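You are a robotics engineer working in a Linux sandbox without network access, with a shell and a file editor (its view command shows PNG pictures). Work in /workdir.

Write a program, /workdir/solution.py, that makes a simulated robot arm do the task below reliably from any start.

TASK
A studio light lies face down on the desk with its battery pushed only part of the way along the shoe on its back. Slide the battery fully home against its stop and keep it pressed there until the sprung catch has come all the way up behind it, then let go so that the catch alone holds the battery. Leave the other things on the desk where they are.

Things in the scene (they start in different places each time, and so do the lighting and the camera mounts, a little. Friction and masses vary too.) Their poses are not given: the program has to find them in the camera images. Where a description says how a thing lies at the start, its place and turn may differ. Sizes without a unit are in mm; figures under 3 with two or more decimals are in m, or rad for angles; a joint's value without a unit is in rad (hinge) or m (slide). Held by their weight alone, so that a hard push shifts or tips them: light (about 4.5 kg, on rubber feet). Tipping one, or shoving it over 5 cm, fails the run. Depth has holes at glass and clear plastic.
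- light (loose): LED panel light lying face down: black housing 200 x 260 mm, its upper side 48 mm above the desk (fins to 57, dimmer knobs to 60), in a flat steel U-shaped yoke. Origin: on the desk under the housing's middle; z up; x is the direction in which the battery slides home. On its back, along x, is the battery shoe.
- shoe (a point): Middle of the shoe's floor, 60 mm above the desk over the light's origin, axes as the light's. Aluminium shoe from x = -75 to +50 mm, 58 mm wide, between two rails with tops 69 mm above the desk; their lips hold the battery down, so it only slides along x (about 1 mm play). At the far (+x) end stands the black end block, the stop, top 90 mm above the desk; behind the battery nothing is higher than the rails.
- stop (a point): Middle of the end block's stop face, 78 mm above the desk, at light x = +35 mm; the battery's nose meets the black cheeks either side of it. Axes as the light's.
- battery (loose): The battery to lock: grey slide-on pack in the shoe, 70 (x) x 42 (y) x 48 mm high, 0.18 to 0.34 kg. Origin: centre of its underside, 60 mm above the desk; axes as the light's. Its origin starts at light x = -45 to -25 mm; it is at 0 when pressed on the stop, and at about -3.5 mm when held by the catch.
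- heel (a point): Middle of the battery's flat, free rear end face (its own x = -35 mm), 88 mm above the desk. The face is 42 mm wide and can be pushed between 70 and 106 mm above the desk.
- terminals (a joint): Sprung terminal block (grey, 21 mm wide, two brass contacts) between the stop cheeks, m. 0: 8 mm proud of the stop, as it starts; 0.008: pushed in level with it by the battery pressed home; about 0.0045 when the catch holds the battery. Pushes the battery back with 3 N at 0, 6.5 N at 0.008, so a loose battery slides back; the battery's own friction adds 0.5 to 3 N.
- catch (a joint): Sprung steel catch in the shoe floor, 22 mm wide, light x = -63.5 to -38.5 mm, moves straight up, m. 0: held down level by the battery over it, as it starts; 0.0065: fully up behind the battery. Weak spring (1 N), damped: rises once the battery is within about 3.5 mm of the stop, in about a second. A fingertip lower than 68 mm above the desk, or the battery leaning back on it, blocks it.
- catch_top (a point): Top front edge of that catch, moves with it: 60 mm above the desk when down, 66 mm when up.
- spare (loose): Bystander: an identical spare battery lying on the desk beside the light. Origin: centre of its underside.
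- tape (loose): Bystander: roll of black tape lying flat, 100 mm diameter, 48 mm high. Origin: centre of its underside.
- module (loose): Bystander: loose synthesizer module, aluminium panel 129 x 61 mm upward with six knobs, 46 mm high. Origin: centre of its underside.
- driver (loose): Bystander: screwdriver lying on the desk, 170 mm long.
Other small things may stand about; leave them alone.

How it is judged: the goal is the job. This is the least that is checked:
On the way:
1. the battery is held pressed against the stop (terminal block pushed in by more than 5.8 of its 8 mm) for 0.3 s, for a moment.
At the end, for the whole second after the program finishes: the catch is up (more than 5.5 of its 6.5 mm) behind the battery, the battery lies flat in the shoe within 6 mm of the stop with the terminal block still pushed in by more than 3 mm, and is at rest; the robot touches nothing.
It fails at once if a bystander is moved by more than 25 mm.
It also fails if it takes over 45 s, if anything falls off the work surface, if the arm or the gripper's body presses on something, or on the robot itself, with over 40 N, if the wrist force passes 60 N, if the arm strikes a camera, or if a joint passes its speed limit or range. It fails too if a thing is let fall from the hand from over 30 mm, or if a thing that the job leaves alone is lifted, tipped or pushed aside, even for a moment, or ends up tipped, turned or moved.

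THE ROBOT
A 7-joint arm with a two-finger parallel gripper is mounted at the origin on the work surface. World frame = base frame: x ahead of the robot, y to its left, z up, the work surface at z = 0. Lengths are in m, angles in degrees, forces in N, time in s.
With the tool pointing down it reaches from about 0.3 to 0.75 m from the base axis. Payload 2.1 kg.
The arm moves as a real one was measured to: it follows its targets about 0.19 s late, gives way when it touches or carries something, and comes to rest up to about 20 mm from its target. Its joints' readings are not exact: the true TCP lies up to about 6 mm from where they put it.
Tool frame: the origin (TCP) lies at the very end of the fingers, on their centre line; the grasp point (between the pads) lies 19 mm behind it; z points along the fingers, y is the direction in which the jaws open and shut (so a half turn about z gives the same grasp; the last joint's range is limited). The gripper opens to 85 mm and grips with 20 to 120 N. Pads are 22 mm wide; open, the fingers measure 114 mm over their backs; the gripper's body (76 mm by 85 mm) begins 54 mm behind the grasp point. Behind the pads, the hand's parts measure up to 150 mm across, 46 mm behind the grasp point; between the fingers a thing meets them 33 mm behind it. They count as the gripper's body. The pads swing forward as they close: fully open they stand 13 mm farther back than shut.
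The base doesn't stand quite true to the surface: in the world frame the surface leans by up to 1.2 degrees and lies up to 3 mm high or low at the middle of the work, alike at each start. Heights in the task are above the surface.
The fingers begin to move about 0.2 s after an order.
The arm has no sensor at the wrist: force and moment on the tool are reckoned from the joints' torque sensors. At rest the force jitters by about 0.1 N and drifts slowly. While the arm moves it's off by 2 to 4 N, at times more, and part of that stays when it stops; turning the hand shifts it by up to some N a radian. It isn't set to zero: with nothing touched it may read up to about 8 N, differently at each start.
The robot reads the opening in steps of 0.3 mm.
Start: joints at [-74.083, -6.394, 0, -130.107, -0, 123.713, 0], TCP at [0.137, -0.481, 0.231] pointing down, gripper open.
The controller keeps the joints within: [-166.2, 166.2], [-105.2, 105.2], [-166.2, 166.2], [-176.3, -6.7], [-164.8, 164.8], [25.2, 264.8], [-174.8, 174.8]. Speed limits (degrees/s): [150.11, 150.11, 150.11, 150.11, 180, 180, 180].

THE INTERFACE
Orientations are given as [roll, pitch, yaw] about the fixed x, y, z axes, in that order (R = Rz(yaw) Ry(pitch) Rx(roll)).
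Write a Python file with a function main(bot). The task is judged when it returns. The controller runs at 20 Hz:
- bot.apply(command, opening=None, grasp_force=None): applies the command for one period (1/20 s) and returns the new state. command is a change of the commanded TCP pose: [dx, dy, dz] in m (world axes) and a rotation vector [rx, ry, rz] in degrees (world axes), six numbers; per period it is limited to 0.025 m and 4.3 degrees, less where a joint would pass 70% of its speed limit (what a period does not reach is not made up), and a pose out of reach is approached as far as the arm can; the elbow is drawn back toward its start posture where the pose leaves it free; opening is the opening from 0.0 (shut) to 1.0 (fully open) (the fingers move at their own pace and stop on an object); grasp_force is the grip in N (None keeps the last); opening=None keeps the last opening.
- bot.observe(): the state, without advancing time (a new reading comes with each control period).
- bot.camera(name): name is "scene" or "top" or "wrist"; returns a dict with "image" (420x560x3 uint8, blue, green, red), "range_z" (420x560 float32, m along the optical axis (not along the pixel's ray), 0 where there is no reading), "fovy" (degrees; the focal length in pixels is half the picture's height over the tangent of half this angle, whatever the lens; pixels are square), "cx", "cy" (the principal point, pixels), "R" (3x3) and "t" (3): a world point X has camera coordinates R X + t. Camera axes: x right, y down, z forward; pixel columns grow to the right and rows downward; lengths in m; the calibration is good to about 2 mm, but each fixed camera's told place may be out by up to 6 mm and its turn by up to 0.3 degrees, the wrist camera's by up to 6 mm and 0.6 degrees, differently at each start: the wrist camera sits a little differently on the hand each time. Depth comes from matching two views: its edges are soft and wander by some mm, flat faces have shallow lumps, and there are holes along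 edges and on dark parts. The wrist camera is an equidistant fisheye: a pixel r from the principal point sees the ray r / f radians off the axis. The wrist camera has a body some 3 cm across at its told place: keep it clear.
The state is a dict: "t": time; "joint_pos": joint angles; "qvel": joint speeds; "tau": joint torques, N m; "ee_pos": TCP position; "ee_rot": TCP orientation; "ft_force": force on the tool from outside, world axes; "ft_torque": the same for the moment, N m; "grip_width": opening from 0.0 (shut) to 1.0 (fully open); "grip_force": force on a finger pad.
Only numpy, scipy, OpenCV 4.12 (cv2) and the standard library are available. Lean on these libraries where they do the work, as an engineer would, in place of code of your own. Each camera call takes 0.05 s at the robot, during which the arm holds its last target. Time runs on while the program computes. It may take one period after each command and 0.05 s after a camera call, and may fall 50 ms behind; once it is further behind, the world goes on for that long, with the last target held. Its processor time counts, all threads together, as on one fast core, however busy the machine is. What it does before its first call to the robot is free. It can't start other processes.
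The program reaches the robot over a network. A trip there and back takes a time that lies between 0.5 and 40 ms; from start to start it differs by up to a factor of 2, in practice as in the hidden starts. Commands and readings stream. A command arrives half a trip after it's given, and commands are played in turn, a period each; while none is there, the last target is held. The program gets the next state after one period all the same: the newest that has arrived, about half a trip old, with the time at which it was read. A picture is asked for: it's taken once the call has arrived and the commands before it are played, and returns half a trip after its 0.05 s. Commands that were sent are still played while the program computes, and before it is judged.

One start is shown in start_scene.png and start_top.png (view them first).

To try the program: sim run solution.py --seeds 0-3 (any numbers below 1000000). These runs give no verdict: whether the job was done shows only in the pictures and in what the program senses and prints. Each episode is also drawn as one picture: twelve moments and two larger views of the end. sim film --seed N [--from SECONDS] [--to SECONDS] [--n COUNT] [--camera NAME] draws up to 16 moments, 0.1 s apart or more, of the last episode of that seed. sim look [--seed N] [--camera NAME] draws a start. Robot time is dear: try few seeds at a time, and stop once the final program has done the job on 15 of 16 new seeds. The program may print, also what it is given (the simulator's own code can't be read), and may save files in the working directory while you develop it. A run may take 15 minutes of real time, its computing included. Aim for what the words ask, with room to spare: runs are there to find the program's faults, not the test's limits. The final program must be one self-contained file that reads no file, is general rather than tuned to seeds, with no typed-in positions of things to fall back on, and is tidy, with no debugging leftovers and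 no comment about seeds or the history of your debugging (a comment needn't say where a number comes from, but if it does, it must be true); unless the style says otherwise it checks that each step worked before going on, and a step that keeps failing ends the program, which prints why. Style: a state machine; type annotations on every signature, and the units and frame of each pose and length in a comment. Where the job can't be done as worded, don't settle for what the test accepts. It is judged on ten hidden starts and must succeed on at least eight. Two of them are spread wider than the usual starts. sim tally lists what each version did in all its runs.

View /workdir/start_scene.png

View /workdir/start_top.png

```bash
cd /workdir; ls -la; sim --help; sim run --help; sim look --help; sim film --help; python3 -V; python3 -c "import matplotlib"; nproc
```

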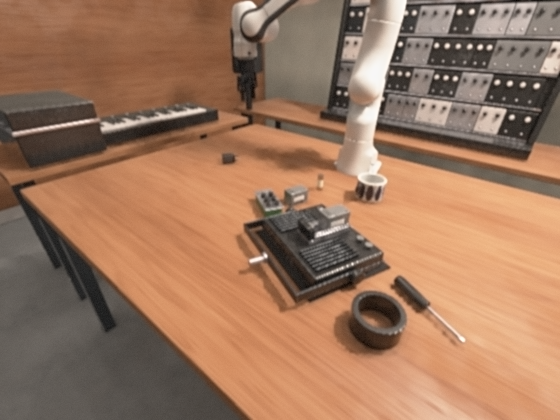

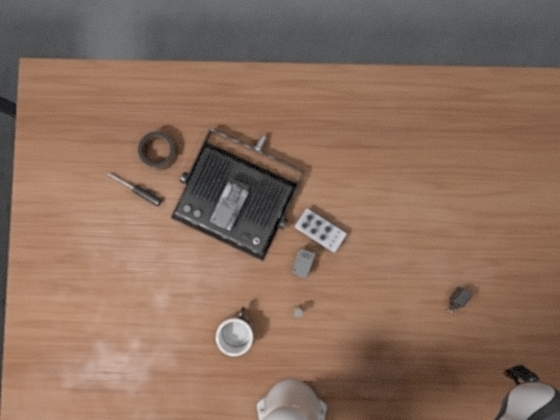

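```text
total 628
drwxr-xr-x  3 agent agent   4096 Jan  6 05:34 .
drwxr-xr-x 23 root  root    4096 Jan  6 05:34 ..
drwxr-xr-x  2 agent agent   4096 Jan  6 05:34 pics
-rw-r--r--  1 agent agent 317756 Jan  1  1970 start_scene.png
-rw-r--r--  1 agent agent 310023 Jan  1  1970 start_top.png
usage: sim [-h] {run,look,film,tally} ...

positional arguments:
  {run,look,film,tally}

options:
  -h, --help            show this help message and exit
usage: sim run [-h] [--seeds SEEDS] [--film] program

positional arguments:
  program

options:
  -h, --help     show this help message and exit
  --seeds SEEDS
  --film
usage: sim look [-h] [--seed SEED] [--camera CAMERA]

options:
  -h, --help       show this help message and exit
  --seed SEED
  --camera CAMERA
usage: sim film [-h] [--seed SEED] [--from START] [--to STOP] [--n N]
                [--camera CAMERA]

options:
  -h, --help       show this help message and exit
  --seed SEED
  --from START
  --to STOP
  --n N
  --camera CAMERA
Python 3.13.15
4
Traceback (most recent call last):
  File "<string>", line 1, in <module>
    import matplotlib
ModuleNotFoundError: No module named 'matplotlib'
```

```bash
cd /workdir; for s in 1 2 3 4 5 6 7 8 9 10 11 12; do sim look --seed $s --camera top; done; sim look --seed 1 --camera wrist; ls pics; sim tally
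```

```text
picture: /workdir/pics/look_1.png
picture: /workdir/pics/look_2.png
picture: /workdir/pics/look_3.png
picture: /workdir/pics/look_4.png
picture: /workdir/pics/look_5.png
picture: /workdir/pics/look_6.png
picture: /workdir/pics/look_7.png
picture: /workdir/pics/look_8.png
picture: /workdir/pics/look_9.png
picture: /workdir/pics/look_10.png
picture: /workdir/pics/look_11.png
picture: /workdir/pics/look_12.png
picture: /workdir/pics/look_13.png
look_1.png
look_10.png
look_11.png
look_12.png
look_13.png
look_2.png
look_3.png
look_4.png
look_5.png
look_6.png
look_7.png
look_8.png
look_9.png
no runs yet
```

```bash
cd /workdir; python3 -c "
import cv2,numpy as np
im=[cv2.imread(f'pics/look_{i}.png') for i in range(1,13)]
print(im[0].shape)
im=[cv2.resize(i,(560,420)) for i in im]
cv2.imwrite('pics/m.png',np.vstack([np.hstack(im[i:i+3]) for i in range(0,12,3)]))"
```

View /workdir/pics/m.png

View /workdir/pics/look_13.png

```text
(420, 560, 3)
```

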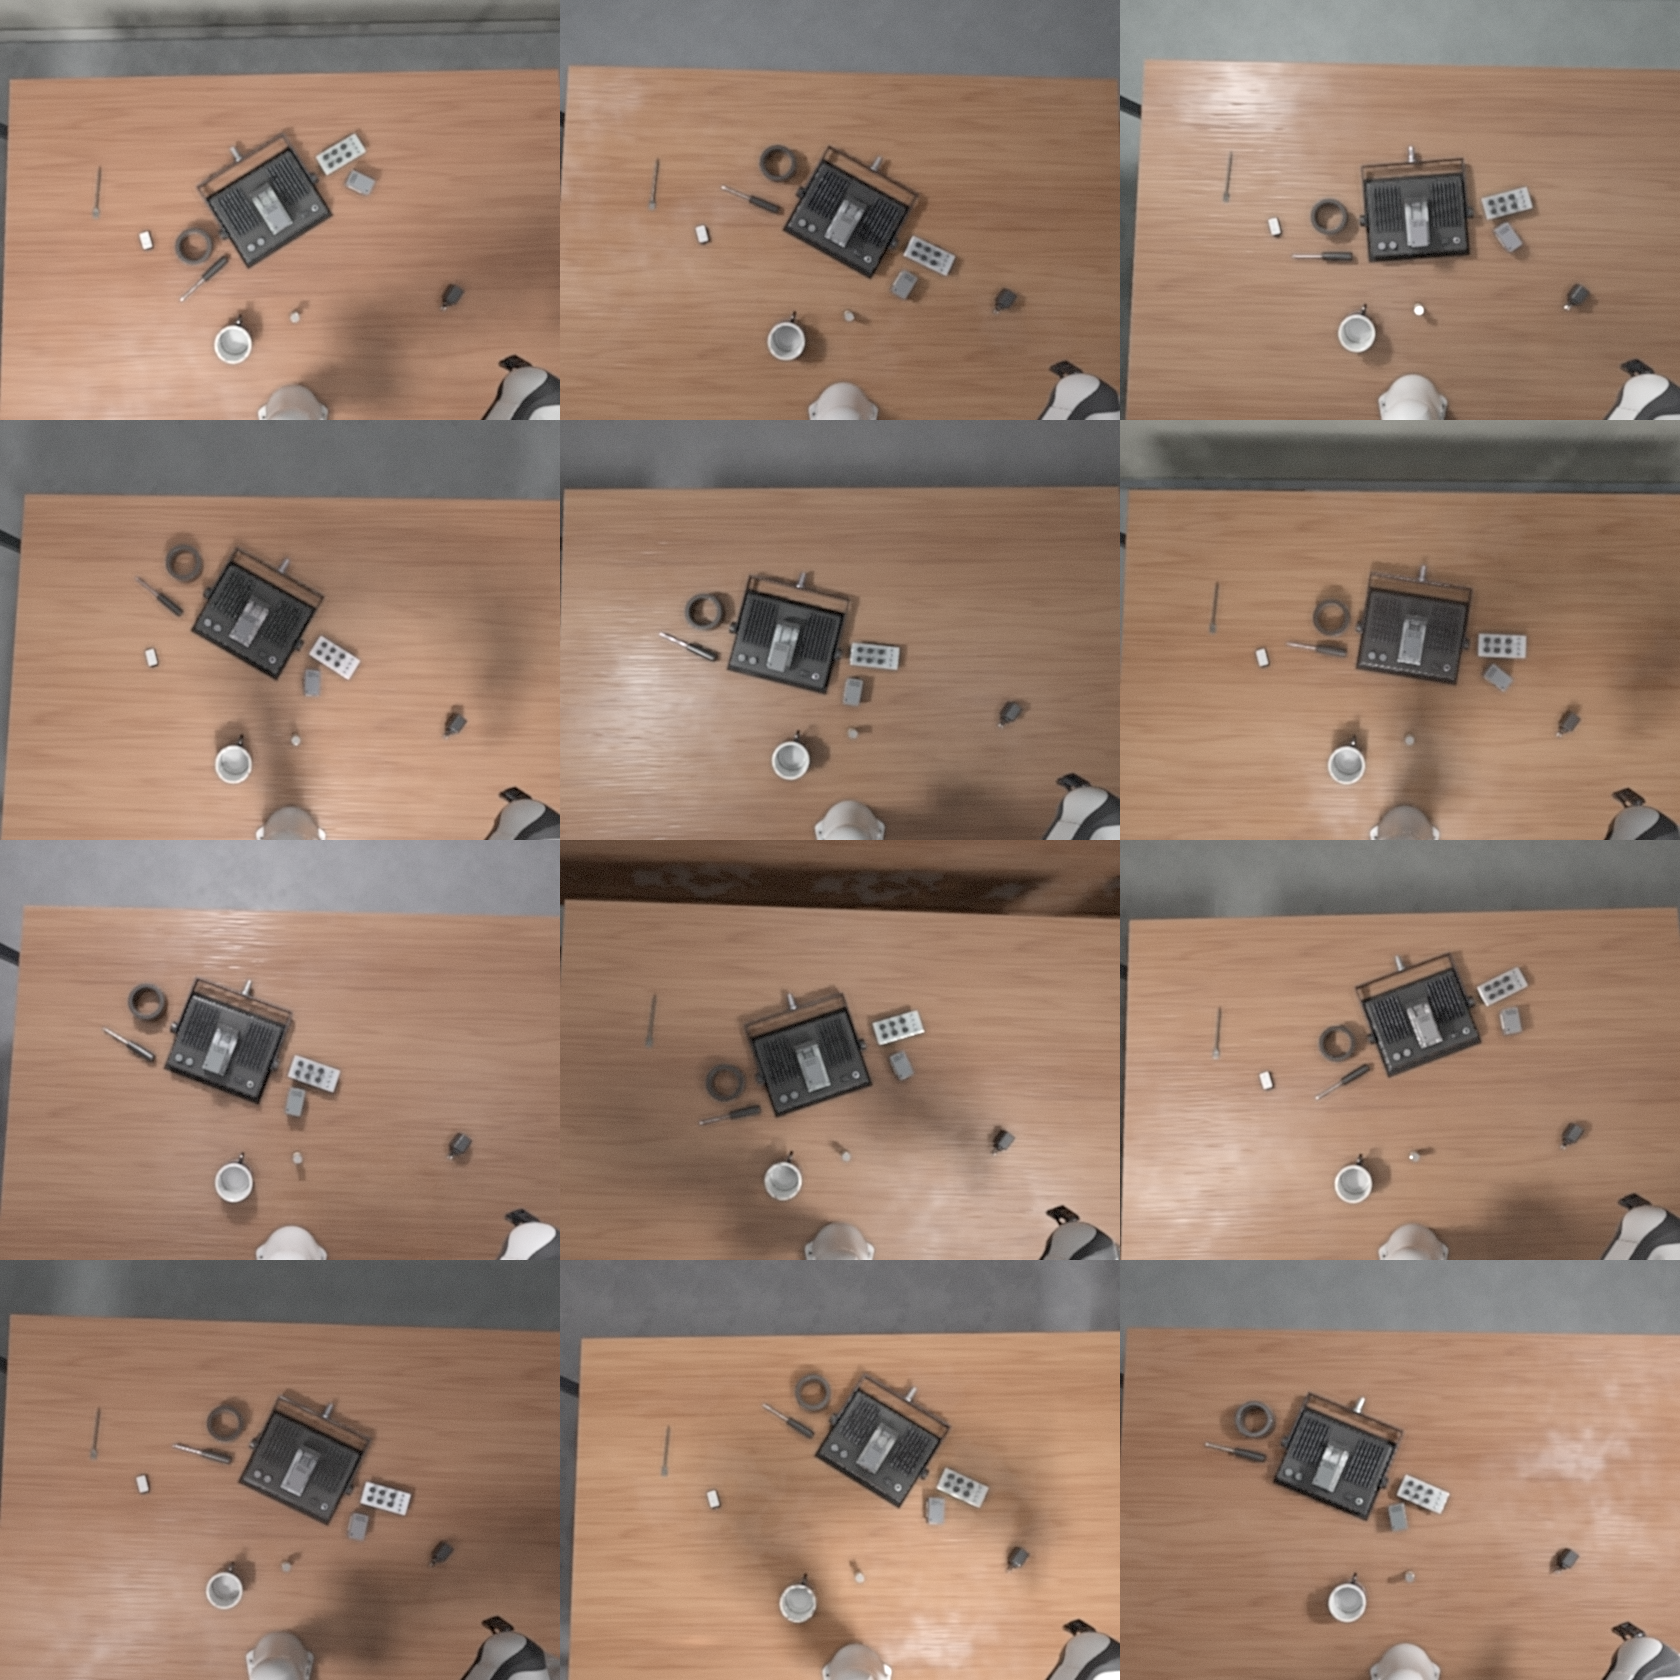

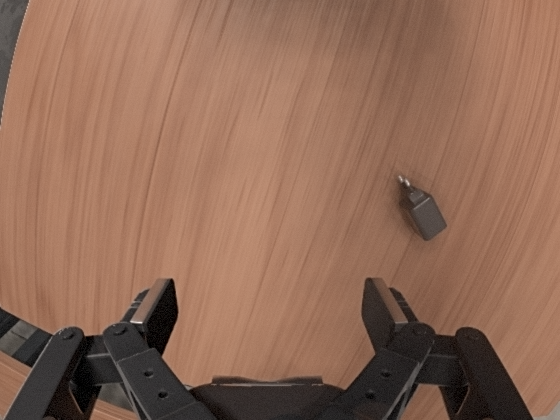

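```bash
cd /workdir; mkdir -p data; cat > cap.py <<'E'
import numpy as np, pickle, time
from scipy.spatial.transform import Rotation as Ro
def main(bot):
    s=bot.observe(); print(s)
    D={'s0':s}
    for n in ('top','scene','wrist'): D[n]=bot.camera(n); c=D[n]; print(n,c['fovy'],c['cx'],c['cy'],-np.array(c['R']).T@c['t'])
    D['top2']=bot.camera('top')
    R=Ro.from_euler('xyz',s['ee_rot'],degrees=True).as_matrix()
    print('cam in tool',R.T@(-np.array(c['R']).T@c['t']-s['ee_pos']),R.T@np.array(c['R']).T)
    p=np.array(s['ee_pos']); r=np.hypot(*p[:2]); a0=np.arctan2(p[1],p[0])
    N=60;u0=0
    for i in range(1,N+1):
        u=i/N;u=u*u*(3-2*u); a=a0+(0.1-a0)*u
        q=np.array([r*np.cos(a),r*np.sin(a),0.231-0.03*u])
        s=bot.apply(list(q-p)+[0,0,np.degrees(0.1-a0)*(u-u0)],opening=0.0);p=q;u0=u
    for i in range(20):
        s=bot.apply([0]*6); print(np.round(np.array(s['ee_pos'])-p,4),np.round(s['ft_force'],2))
    print(s)
    D['s1']=s;D['w1']=bot.camera('wrist');D['w2']=bot.camera('wrist');D['sc1']=bot.camera('scene')
    pickle.dump(D,open('data/cap_%d.pkl'%(int(abs(D['top']['t'][0])*1e6)),'wb'))
E
sim run cap.py --seeds 1-2; ls data
```

```text
seed 1: ran (5.84 s)
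  peaks (forces smoothed over 0.04 s; joint_speed as a share of its limit): {'wrist_N': 0.76, 'joint_speed': 0.18}
  printed:
    {'t': 0.0, 'joint_pos': array([-7.40831098e+01, -6.14657153e+00,  3.41878173e-04, -1.30415722e+02,
            5.16344061e-04,  1.23686354e+02, -7.77152209e-04]), 'qvel': array([-0.05639127,  0.01361434,  0.07411268,  0.0499302 ,  0.03832218,
            0.05283701,  0.0407331 ]), 'tau': array([ 6.75807267e-01, -2.83716244e+01,  5.81929053e-01,  2.34900101e+01,
            7.06938769e-01,  2.45645462e+00, -1.10592010e-02]), 'ee_pos': array([ 0.13633773, -0.47806582,  0.22669122]), 'ee_rot': array([-179.99960197,    0.58279703,  -74.08227947]), 'ft_force': array([-0.49936396, -2.84192966, -0.50831374]), 'ft_torque': array([-0.03319375,  0.00768684, -0.04162763]), 'grip_force': 0.0, 'grip_width': 0.9993793911007024}
    top 51.10149642295517 273.23020577337473 206.23593276950785 [0.45204163 0.05758638 1.24161291]
    scene 72.7340814852656 282.48287317714534 211.0021534916869 [1.05774969 0.42261685 0.4493632 ]
    wrist 64.0265926486267 273.6475043968103 212.44370123589454 [ 0.11298878 -0.40605047  0.37089053]
    cam in tool [-0.07712045  0.00270199 -0.14342231] [[ 1.55211041e-07  9.51970117e-01  3.06190947e-01]
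     [-9.99999999e-01  1.15630650e-05 -3.54435080e-05]
     [-3.72816663e-05 -3.06190947e-01  9.51970116e-01]]
    [-0.0042 -0.0095  0.0021] [ 0.05  4.33 -1.04]
    [-0.0045 -0.0064  0.002 ] [0.04 4.14 0.44]
    [-0.0048 -0.0043  0.0019] [0.72 4.98 0.2 ]
    [-0.005  -0.0033  0.0019] [ 1.91  5.09 -1.03]
    [-0.005  -0.0031  0.0019] [ 2.6   5.6  -0.95]
    [-0.005  -0.0034  0.0019] [ 2.67  5.22 -1.08]
    [-0.0049 -0.0039  0.0019] [ 2.08  4.81 -1.29]
    [-0.0048 -0.0045  0.0018] [ 2.    4.88 -2.14]
    [-0.0048 -0.0049  0.0018] [ 2.29  5.45 -2.43]
    [-0.0047 -0.0052  0.0017] [ 1.84  6.16 -2.83]
    [-0.0047 -0.0052  0.0016] [ 1.68  6.23 -2.84]
    [-0.0047 -0.0052  0.0016] [ 1.34  6.13 -2.34]
    [-0.0047 -0.005   0.0015] [ 1.74  6.06 -2.04]
    [-0.0047 -0.0048  0.0015] [ 1.28  6.12 -2.28]
    [-0.0047 -0.0046  0.0015] [ 0.9   6.15 -2.38]
    [-0.0047 -0.0044  0.0015] [ 1.08  6.46 -3.09]
    [-0.0047 -0.0042  0.0016] [ 1.24  6.28 -2.71]
    [-0.0047 -0.0041  0.0016] [ 1.18  5.81 -2.65]
    [-0.0047 -0.004   0.0017] [ 1.03  5.88 -2.83]
    [-0.0047 -0.0039  0.0017] [ 0.75  6.1  -2.56]
    {'t': 4.3, 'joint_pos': array([ -13.63939711,   -4.94852052,   18.80798839, -132.38557277,
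              1.83717317,  126.33003274,   -1.04279873]), 'qvel': array([ 6.56346158e+00,  1.35899304e-01, -6.58245529e+00, -1.76920944e-02,
           -2.82117735e-02, -7.09561134e-05,  8.03641047e-02]), 'tau': array([ -2.33380628, -27.5811411 ,  -4.89807922,  24.1120338 ,
             0.50059874,   3.62817855,   0.22817876]), 'ee_pos': array([0.48989364, 0.04570582, 0.20267443]), 'ee_rot': array([179.88482519,   1.35536215,   5.01980998]), 'ft_force': array([ 0.75117334,  6.10436567, -2.55559953]), 'ft_torque': array([0.26713513, 0.21997708, 0.5027471 ]), 'grip_force': 0.0, 'grip_width': 0.0}
seed 2: ran (5.93 s)
  peaks (forces smoothed over 0.04 s; joint_speed as a share of its limit): {'wrist_N': 0.76, 'joint_speed': 0.18}
  printed:
    {'t': 0.0, 'joint_pos': array([-7.40806392e+01, -6.14650870e+00,  1.52241453e-03, -1.30414066e+02,
           -1.48066470e-03,  1.23687826e+02,  4.46116343e-04]), 'qvel': array([ 0.03665161,  0.038746  ,  0.04385224, -0.05048177,  0.03054645,
            0.02069735,  0.02126235]), 'tau': array([ 6.15119304e-02, -2.89283919e+01, -2.87946371e-02,  2.49180712e+01,
            5.14993986e-01,  2.90982037e+00, -2.34258224e-03]), 'ee_pos': array([ 0.13636709, -0.47807774,  0.22670584]), 'ee_rot': array([179.99860876,   0.57973138, -74.07875199]), 'ft_force': array([-0.16158558,  0.34349468, -1.99760659]), 'ft_torque': array([ 0.01932241, -0.15222113, -0.03032456]), 'grip_force': 0.0, 'grip_width': 0.9993793911007024}
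    top 51.10149642295517 273.23020577337473 206.23593276950785 [0.46346205 0.07457651 1.24682949]
    scene 72.7340814852656 282.48287317714534 211.0021534916869 [1.07422357 0.45034676 0.47335221]
    wrist 64.0265926486267 273.6475043968103 212.44370123589454 [ 0.11300286 -0.40605133  0.37090074]
    cam in tool [-0.07712773  0.00271346 -0.1434218 ] [[ 6.21280237e-05  9.51986496e-01  3.06140014e-01]
     [-9.99999996e-01  8.03870469e-05 -4.70352092e-05]
     [-6.93865756e-05 -3.06140009e-01  9.51986497e-01]]
    [-0.0041 -0.0108  0.0021] [ 2.33  1.16 -2.42]
    [-0.0045 -0.0073  0.002 ] [-0.03  1.02 -2.8 ]
    [-0.0047 -0.0049  0.0019] [-0.02  0.17 -1.33]
    [-0.0049 -0.0035  0.0018] [ 0.11 -0.33 -1.34]
    [-0.005  -0.0031  0.0019] [ 0.76 -0.22 -0.59]
    [-0.005  -0.0033  0.0019] [ 0.5  -0.05 -0.32]
    [-0.0049 -0.0037  0.0019] [ 0.62 -0.22 -0.7 ]
    [-0.0049 -0.0043  0.0018] [-0.14  0.05 -0.81]
    [-0.0048 -0.0048  0.0018] [-0.2   0.08 -0.14]
    [-0.0048 -0.0051  0.0017] [-0.62  0.94  0.12]
    [-0.0047 -0.0052  0.0016] [-0.29  0.7   0.06]
    [-0.0047 -0.0052  0.0016] [-0.21  0.94  0.3 ]
    [-0.0047 -0.0051  0.0015] [-0.19  0.72  0.12]
    [-0.0048 -0.0048  0.0015] [0.27 0.31 0.06]
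    [-0.0048 -0.0046  0.0015] [0.64 0.43 0.55]
    [-0.0048 -0.0044  0.0015] [0.36 0.09 0.53]
    [-0.0048 -0.0043  0.0016] [0.01 0.28 0.78]
    [-0.0048 -0.0041  0.0016] [-0.09  0.54  0.86]
    [-0.0048 -0.004   0.0016] [0.39 0.59 0.68]
    [-0.0048 -0.0039  0.0016] [0.99 0.57 0.8 ]
    {'t': 4.3417, 'joint_pos': array([ -13.74264762,   -4.94883336,   18.91809625, -132.39057999,
              1.83991199,  126.33456996,   -1.03906972]), 'qvel': array([ 6.62804889e+00,  1.61711547e-01, -6.55843362e+00,  4.94475252e-03,
            3.99692111e-03, -5.54096474e-02,  2.47011164e-02]), 'tau': array([  0.81879116, -25.79322988,  -1.71744826,  22.70643644,
             0.67922352,   3.2638923 ,  -0.20943854]), 'ee_pos': array([0.48986656, 0.04574506, 0.20261875]), 'ee_rot': array([179.87771551,   1.3585305 ,   5.02055791]), 'ft_force': array([0.98836397, 0.57245402, 0.80116207]), 'ft_torque': array([-0.02931374,  0.07893549,  0.06456833]), 'grip_force': 0.0, 'grip_width': 0.0}
seed 1 drawn, picture: /workdir/pics/film_2_1.png
seed 2 drawn, picture: /workdir/pics/film_2_2.png
2 run
cap_27339.pkl
cap_61490.pkl
```

```bash
cd /workdir; cat > viz.py <<'E'
import numpy as np,cv2,pickle,glob
def cloud(c,fish):
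    h,w=c['range_z'].shape; f=h/2/np.tan(np.radians(c['fovy'])/2)
    u,v=np.meshgrid((np.arange(w)-c['cx'])/f,(np.arange(h)-c['cy'])/f)
    if fish:
        r=np.hypot(u,v)+1e-9;k=np.tan(r)/r;u=u*k;v=v*k
    z=c['range_z']; P=np.dstack([u*z,v*z,z]); return (P-c['t'])@np.array(c['R']),z>0
def hv(c,fish):
    P,ok=cloud(c,fish); im=cv2.applyColorMap(np.clip((P[...,2]+.01)/.13*255,0,255).astype('u1'),cv2.COLORMAP_TURBO); im[~ok]=0; return im
if __name__=='__main__':
  rows=[]
  for f in glob.glob('data/cap*'):
    D=pickle.load(open(f,'rb'))
    rows.append(np.hstack([D[k]['image'] for k in('top','sc1','w1')]))
    rows.append(np.hstack([hv(D[k],k=='w1') for k in('top','sc1','w1')]))
  cv2.imwrite('pics/m.png',np.vstack(rows))
E
python3 viz.py
```

View /workdir/pics/m.png

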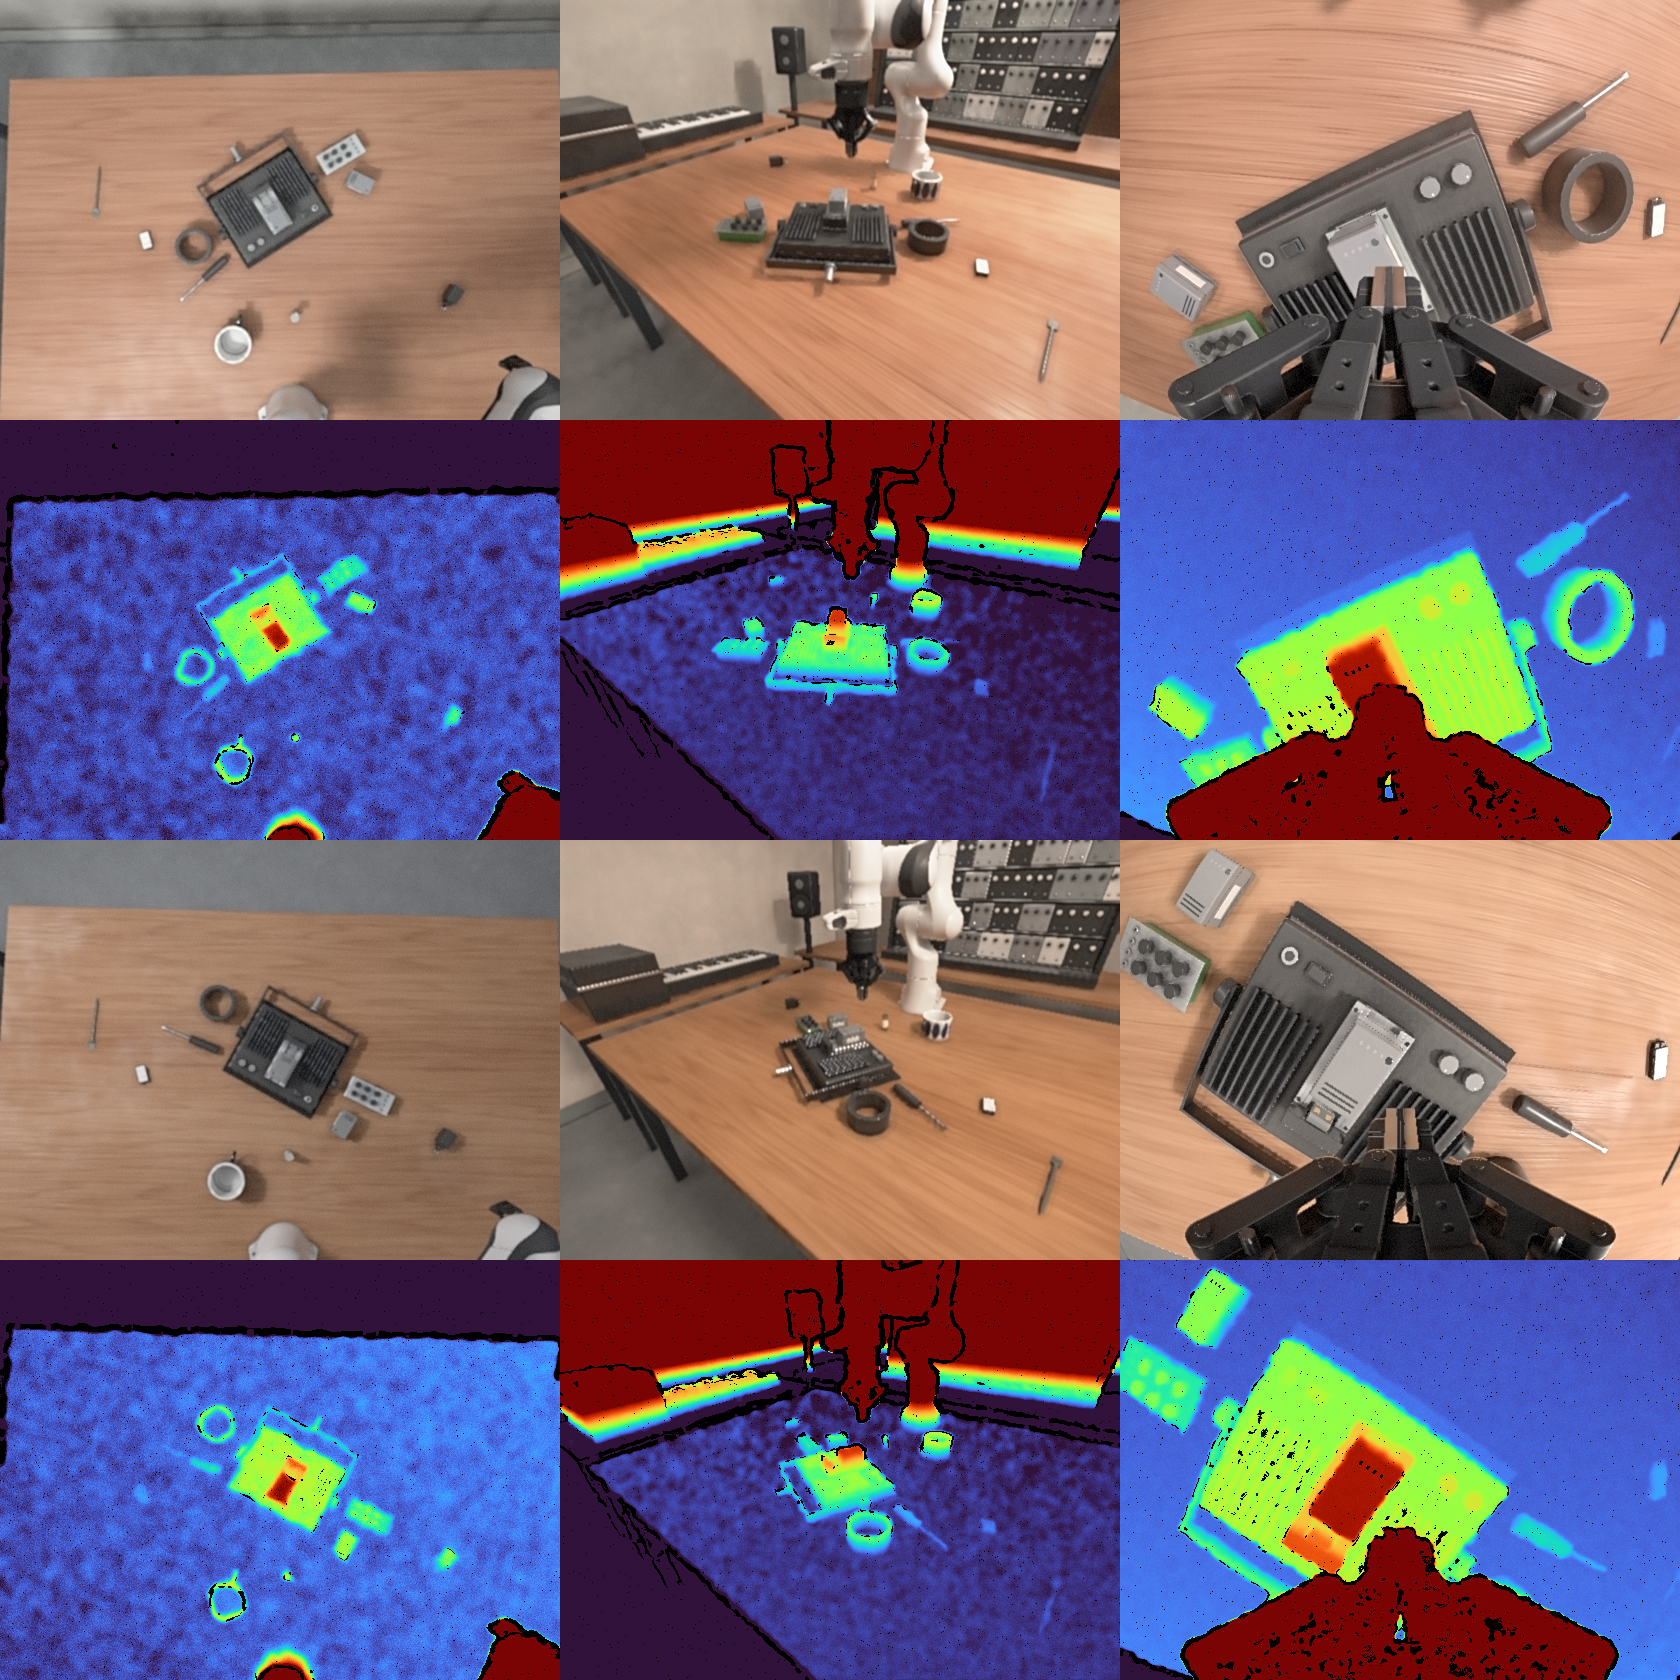

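```bash
cd /workdir; cat > v2.py <<'E'
from viz import *
from scipy.spatial.transform import Rotation as Ro
rows=[]
for f in sorted(glob.glob('data/cap*')):
    D=pickle.load(open(f,'rb')); s=D['s1']
    R=Ro.from_euler('xyz',s['ee_rot'],degrees=True).as_matrix()
    for k in ('w1','w2'):
        P,ok=cloud(D[k],True); Q=((P-s['ee_pos'])@R)*1000
        m=ok&(abs(Q[...,0])<40)&(abs(Q[...,1])<40)&(Q[...,2]>-60)&(Q[...,2]<20)
        q=Q[m];col=D[k]['image'][m]
        a=np.full((480,480,3),255,'u1');b=a.copy()
        for im,ax,sel in((a,1,np.ones(len(q),bool)),(b,0,abs(q[:,1])<15)):
            for g in range(0,480,60): im[g]=200;im[:,g]=200
            im[360]=(0,0,255);im[:,240]=(0,0,255)
            for p,c in zip(q[sel],col[sel]): cv2.circle(im,(int(240+p[ax]*6),int(360+p[2]*6)),1,c.tolist(),-1)
        rows.append(np.hstack([a,b,cv2.resize(D[k]['image'][240:360,215:335],(480,480),interpolation=cv2.INTER_CUBIC)]))
    for k in('top','top2','scene','w1'):
        P,ok=cloud(D[k],k=='w1'); p=P[ok&(abs(P[...,2])<.025)&(P[...,0]>.1)&(P[...,0]<.85)&(abs(P[...,1])<.6)]
        A=np.c_[p[:,0]-.5,p[:,1],np.ones(len(p))];w=np.ones(len(p),bool)
        for i in range(5): c=np.linalg.lstsq(A[w],p[w,2],rcond=None)[0];r=p[:,2]-A@c;w=abs(r)<2.5*r[w].std()
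        print(k,np.degrees(c[:2]),c[2],r[w].std())
cv2.imwrite('pics/m.png',np.vstack(rows))
E
python3 v2.py
```

View /workdir/pics/m.png

```text
top [ 0.24211344 -0.32825164] 0.006003637553554116 0.0032137538962296775
top2 [ 0.23785141 -0.33711504] 0.006064529106131488 0.003246751909212049
scene [ 0.16342191 -0.0391167 ] -0.0040777896128477015 0.0015989878138576391
w1 [ 0.89522108 -0.04032677] 0.0049079624289001715 0.000787945725425416
top [-0.02121624 -0.06805945] 0.0006040491381202805 0.003221525677106387
top2 [ 0.02024105 -0.06479698] 0.0005182173862432913 0.003182442570410803
scene [ 0.21077543 -0.18468501] -0.005659065389434 0.001464531334340323
w1 [ 1.08860481 -0.42287473] 0.004434160018793781 0.0007915815009142323
```

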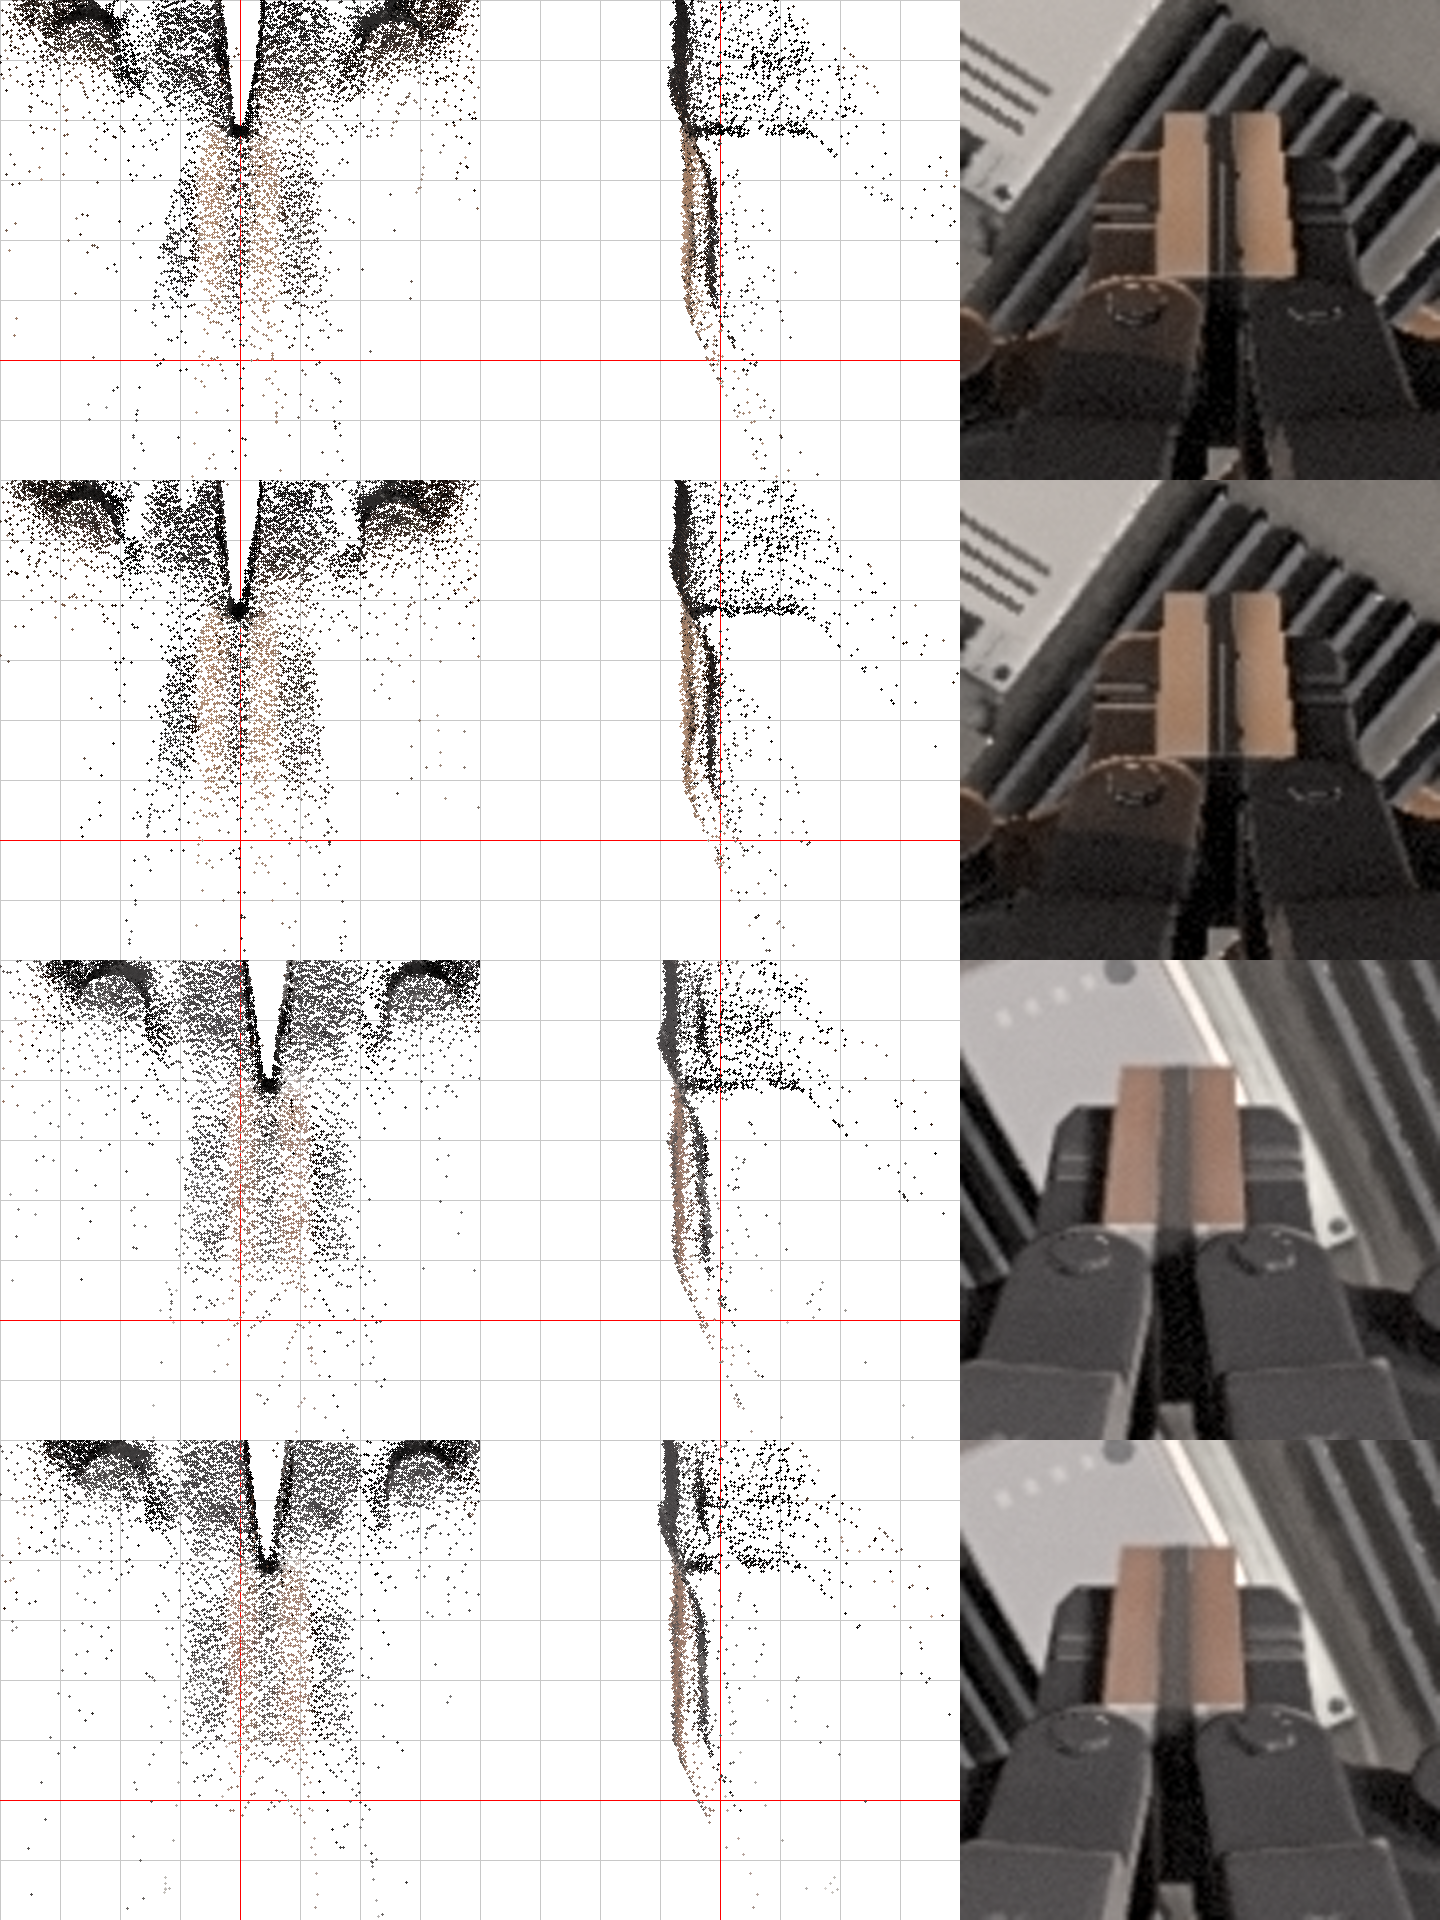

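```bash
cd /workdir; cat > solution.py <<'E'
"""Slide the studio light's battery home with the shut fingertips and let the catch lock it.

Lengths are in m, angles in rad, forces in N and times in s unless a comment says otherwise.
Frames:
  world  the robot's base frame.
  light  origin on the desk under the housing's middle, x the way the battery slides home, z up.
  tool   origin (TCP) at the end of the fingers, z along them, y the way the jaws open.
"""
from dataclasses import dataclass
from enum import Enum, auto
from typing import Any, Callable

import cv2
import numpy as np
from scipy.optimize import least_squares
from scipy.spatial.transform import Rotation
from scipy.special import expit

PERIOD = 0.05  # s, one control step

# The light (m, light frame). A block is (x from, x to, half width, rise over what it stands on).
HOUSING = (-0.100, 0.100, 0.130, 0.050)
SHOE = (-0.075, 0.050, 0.029, 0.014)
END_BLOCK = (0.035, 0.050, 0.029, 0.026)
BATTERY_AT_HOME = (-0.035, 0.035, 0.021, 0.044)


class StepFailed(Exception):
    """A step did not do what it should; the message says why."""


@dataclass
class Frame:
    """Pose of a frame in the world."""

    origin: np.ndarray  # m, world
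    axes: np.ndarray  # 3x3, columns are the frame's axes in the world

    def to_world(self, points: np.ndarray) -> np.ndarray:
        """Points (m, this frame) -> points (m, world)."""
        return points @ self.axes.T + self.origin

    def to_local(self, points: np.ndarray) -> np.ndarray:
        """Points (m, world) -> points (m, this frame)."""
        return (points - self.origin) @ self.axes


# ---------------------------------------------------------------- perception

def point_cloud(shot: dict[str, Any], fisheye: bool) -> np.ndarray:
    """The valid depth readings of a picture as N x 3 points (m, world)."""
    depth = shot["range_z"]
    focal = depth.shape[0] / 2 / np.tan(np.radians(shot["fovy"]) / 2)  # pixels
    rows, cols = np.nonzero(depth > 0)
    u, v = (cols - shot["cx"]) / focal, (rows - shot["cy"]) / focal
    if fisheye:
        off_axis = np.maximum(np.hypot(u, v), 1e-9)
        stretch = np.tan(off_axis) / off_axis
        u, v = u * stretch, v * stretch
    z = depth[rows, cols]
    return (np.column_stack([u * z, v * z, z]) - shot["t"]) @ np.asarray(shot["R"])


def crop(points: np.ndarray, box: tuple[tuple[float, float], ...]) -> np.ndarray:
    """The points inside a box of (low, high) limits per axis (m, the points' own frame)."""
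    for axis, (low, high) in enumerate(box):
        points = points[(points[:, axis] > low) & (points[:, axis] < high)]
    return points


def fit_desk(cloud: np.ndarray) -> Frame:
    """The world frame, raised and leant so that the desk in the cloud (m, world) is its z = 0."""
    points = crop(cloud[::7], ((0.1, 0.9), (-0.6, 0.6), (-0.03, 0.03)))
    if len(points) < 500:
        raise StepFailed("too little of the desk is in view")
    design = np.column_stack([points[:, :2], np.ones(len(points))])
    inliers = np.ones(len(points), bool)
    for _ in range(8):
        plane = np.linalg.lstsq(design[inliers], points[inliers, 2], rcond=None)[0]
        misfit = np.abs(points[:, 2] - design @ plane)
        inliers = misfit <= 3 * np.median(misfit)
    lean = Rotation.from_rotvec([plane[1], -plane[0], 0.0])
    return Frame(np.array([0.0, 0.0, plane[2]]), lean.as_matrix())


def on_desk(desk: Frame, x: float, y: float, yaw: float) -> Frame:
    """The frame that lies on the desk at x, y (m, desk frame), turned by yaw (rad)."""
    turn = Rotation.from_euler("z", yaw).as_matrix()
    return Frame(desk.to_world(np.array([x, y, 0.0])), desk.axes @ turn)


def model_height(x: np.ndarray, y: np.ndarray, slide: float, blur: float) -> np.ndarray:
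    """Height of the light at x, y with the battery's origin at x = slide (all m, light frame).

    The edges are softened over blur (m), as those in a depth picture are.
    """
    height = np.zeros_like(x)
    for block, shift in ((HOUSING, 0.0), (SHOE, 0.0), (END_BLOCK, 0.0), (BATTERY_AT_HOME, slide)):
        rear, front, half_width, rise = block
        inset = np.minimum(np.minimum(x - shift - rear, front + shift - x), half_width - np.abs(y))
        height += rise * expit(inset / blur)
    return height


def search_light(cloud: np.ndarray) -> Frame:
    """Rough light frame: the best match of its height template, at any turn, in a cloud (m, world)."""
    cell = 0.005  # m
    area = ((0.05, 1.05), (-0.7, 0.7), (-0.02, 0.13))  # m, desk frame
    desk = fit_desk(cloud)
    points = crop(desk.to_local(cloud), area)
    edges = [np.arange(low, high, cell) for low, high in area[:2]]
    total = np.histogram2d(points[:, 0], points[:, 1], edges, weights=points[:, 2])[0]
    count = np.histogram2d(points[:, 0], points[:, 1], edges)[0]
    heights = (cv2.blur(total, (3, 3)) / np.maximum(cv2.blur(count, (3, 3)), 0.1)).astype(np.float32)

    radius = 36  # cells
    gx, gy = np.mgrid[-radius:radius + 1, -radius:radius + 1] * cell
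    matches = []
    for yaw in np.radians(np.arange(-180, 180, 5)):
        cos, sin = np.cos(yaw), np.sin(yaw)
        template = model_height(cos * gx + sin * gy, cos * gy - sin * gx, TYPICAL_SLIDE, 0.003)
        costs = cv2.matchTemplate(heights, template.astype(np.float32), cv2.TM_SQDIFF)
        cost, _, (col, row), _ = cv2.minMaxLoc(costs)
        matches.append((cost, edges[0][row + radius] + cell / 2, edges[1][col + radius] + cell / 2, yaw))
    return on_desk(desk, *min(matches)[1:])


def fit_light(cloud: np.ndarray, guess: Frame) -> tuple[Frame, float]:
    """Refine the light frame on a cloud (m, world); also give the battery's x (m, light frame)."""
    desk = fit_desk(cloud)
    near = crop(guess.to_local(cloud), ((-0.125, 0.115), (-0.15, 0.15), (-0.02, 0.125)))
    if len(near) < 2000:
        raise StepFailed("too little of the light is in view")
    points = guess.to_world(near[::1 + len(near) // 12000])

    def misfit(params: np.ndarray, blur: float) -> np.ndarray:
        """Height errors (m) for x, y (m, desk frame), yaw (rad) and slide (m, light frame)."""
        x, y, z = on_desk(desk, *params[:3]).to_local(points).T
        return model_height(x, y, params[3], blur) - z

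    heading = guess.axes[:, 0] @ desk.axes
    params = np.array([*desk.to_local(guess.origin)[:2], np.arctan2(heading[1], heading[0]), TYPICAL_SLIDE])
    for blur in (0.004, 0.0015):
        fit = least_squares(misfit, params, args=(blur,), loss="soft_l1", f_scale=0.005,
                            x_scale=[1, 1, 10, 1], ftol=1e-4, max_nfev=15)
        params = fit.x
    light, slide = on_desk(desk, *params[:3]), float(params[3])

    battery_top = crop(light.to_local(points), ((slide - 0.025, slide + 0.025), (-0.012, 0.012)))
    if np.mean(np.abs(fit.fun) < 0.012) < 0.65:
        raise StepFailed("nothing in view has the shape of the light")
    if len(battery_top) < 20 or abs(np.median(battery_top[:, 2]) - BATTERY_TOP) > 0.010:
        raise StepFailed("no battery is seen in the shoe")
    return light, slide
TYPICAL_SLIDE=-0.035
BATTERY_TOP=0.108
E
cat > v3.py <<'E'
from solution import *
import pickle,glob,time
def ortho(shot,fish,L,slide,S=3):
    P=L.to_local(point_cloud(shot,fish))*1000; col=shot['image'][shot['range_z']>0]
    m=(abs(P[:,0])<130)&(abs(P[:,1])<150)&(P[:,2]<125);P=P[m];col=col[m];o=np.argsort(P[:,2]);P=P[o];col=col[o]
    a=np.zeros((262*S,302*S,3),'u1');b=a.copy()
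    hc=cv2.applyColorMap(np.clip((P[:,2]-30)/85*255,0,255).astype('u1')[:,None],cv2.COLORMAP_TURBO)[:,0]
    r=((130-P[:,0])*S).astype(int);c=((150-P[:,1])*S).astype(int)
    n=3 if fish else 6
    for i in range(n):
      for j in range(n): a[r+i-n//2,c+j-n//2]=col;b[r+i-n//2,c+j-n//2]=hc
    for B,s in((HOUSING,0),(SHOE,0),(END_BLOCK,0),(BATTERY_AT_HOME,slide)):
        for im in(a,b): cv2.rectangle(im,(int((150-B[2]*1e3)*S),int((130-(B[0]+s)*1e3)*S)),(int((150+B[2]*1e3)*S),int((130-(B[1]+s)*1e3)*S)),(255,0,255),1)
    return np.hstack([a,b])
def d(L,s): return np.round(L.origin*1e3,1),round(np.degrees(np.arctan2(L.axes[1,0],L.axes[0,0])),2),round(s*1e3,1)
if __name__=='__main__':
  rows=[]
  for f in sorted(glob.glob('data/cap*')):
    D=pickle.load(open(f,'rb'))
    for k in('top','top2'):
        t=time.process_time();c=point_cloud(D[k],False);G=search_light(c);L,s=fit_light(c,G);print(d(G,0),d(L,s),time.process_time()-t)
    rows.append(ortho(D[k],False,L,s))
    t=time.process_time();L,s=fit_light(point_cloud(D['w1'],True),L);print(d(L,s),time.process_time()-t)
    rows.append(ortho(D['w1'],True,L,s))
  cv2.imwrite('pics/m.png',np.vstack(rows[:2]))
E
python3 v3.py
```

View /workdir/pics/m.png

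```text
(array([532.5,  -2.5,   6.1]), np.float64(-30.0), 0.0) (array([530.1,  -2. ,   6.1]), np.float64(-27.99), -34.7) 0.5299868299999999
(array([527.5,  -2.5,   6.1]), np.float64(-30.0), 0.0) (array([529.3,  -2.2,   6.1]), np.float64(-28.25), -35.1) 0.46717244000000013
(array([535.2,  -2.4,   5.5]), np.float64(-29.63), -31.9) 0.22525996000000026
(array([5.575e+02, 6.250e+01, 5.000e-01]), np.float64(30.0), 0.0) (array([5.557e+02, 6.310e+01, 5.000e-01]), np.float64(31.11), -36.8) 0.4793369300000001
(array([5.575e+02, 6.250e+01, 4.000e-01]), np.float64(30.0), 0.0) (array([5.562e+02, 6.220e+01, 4.000e-01]), np.float64(30.97), -38.1) 0.4461956200000001
(array([572.9,  46.9,   5.5]), np.float64(29.73), -37.8) 0.2672504199999999
```

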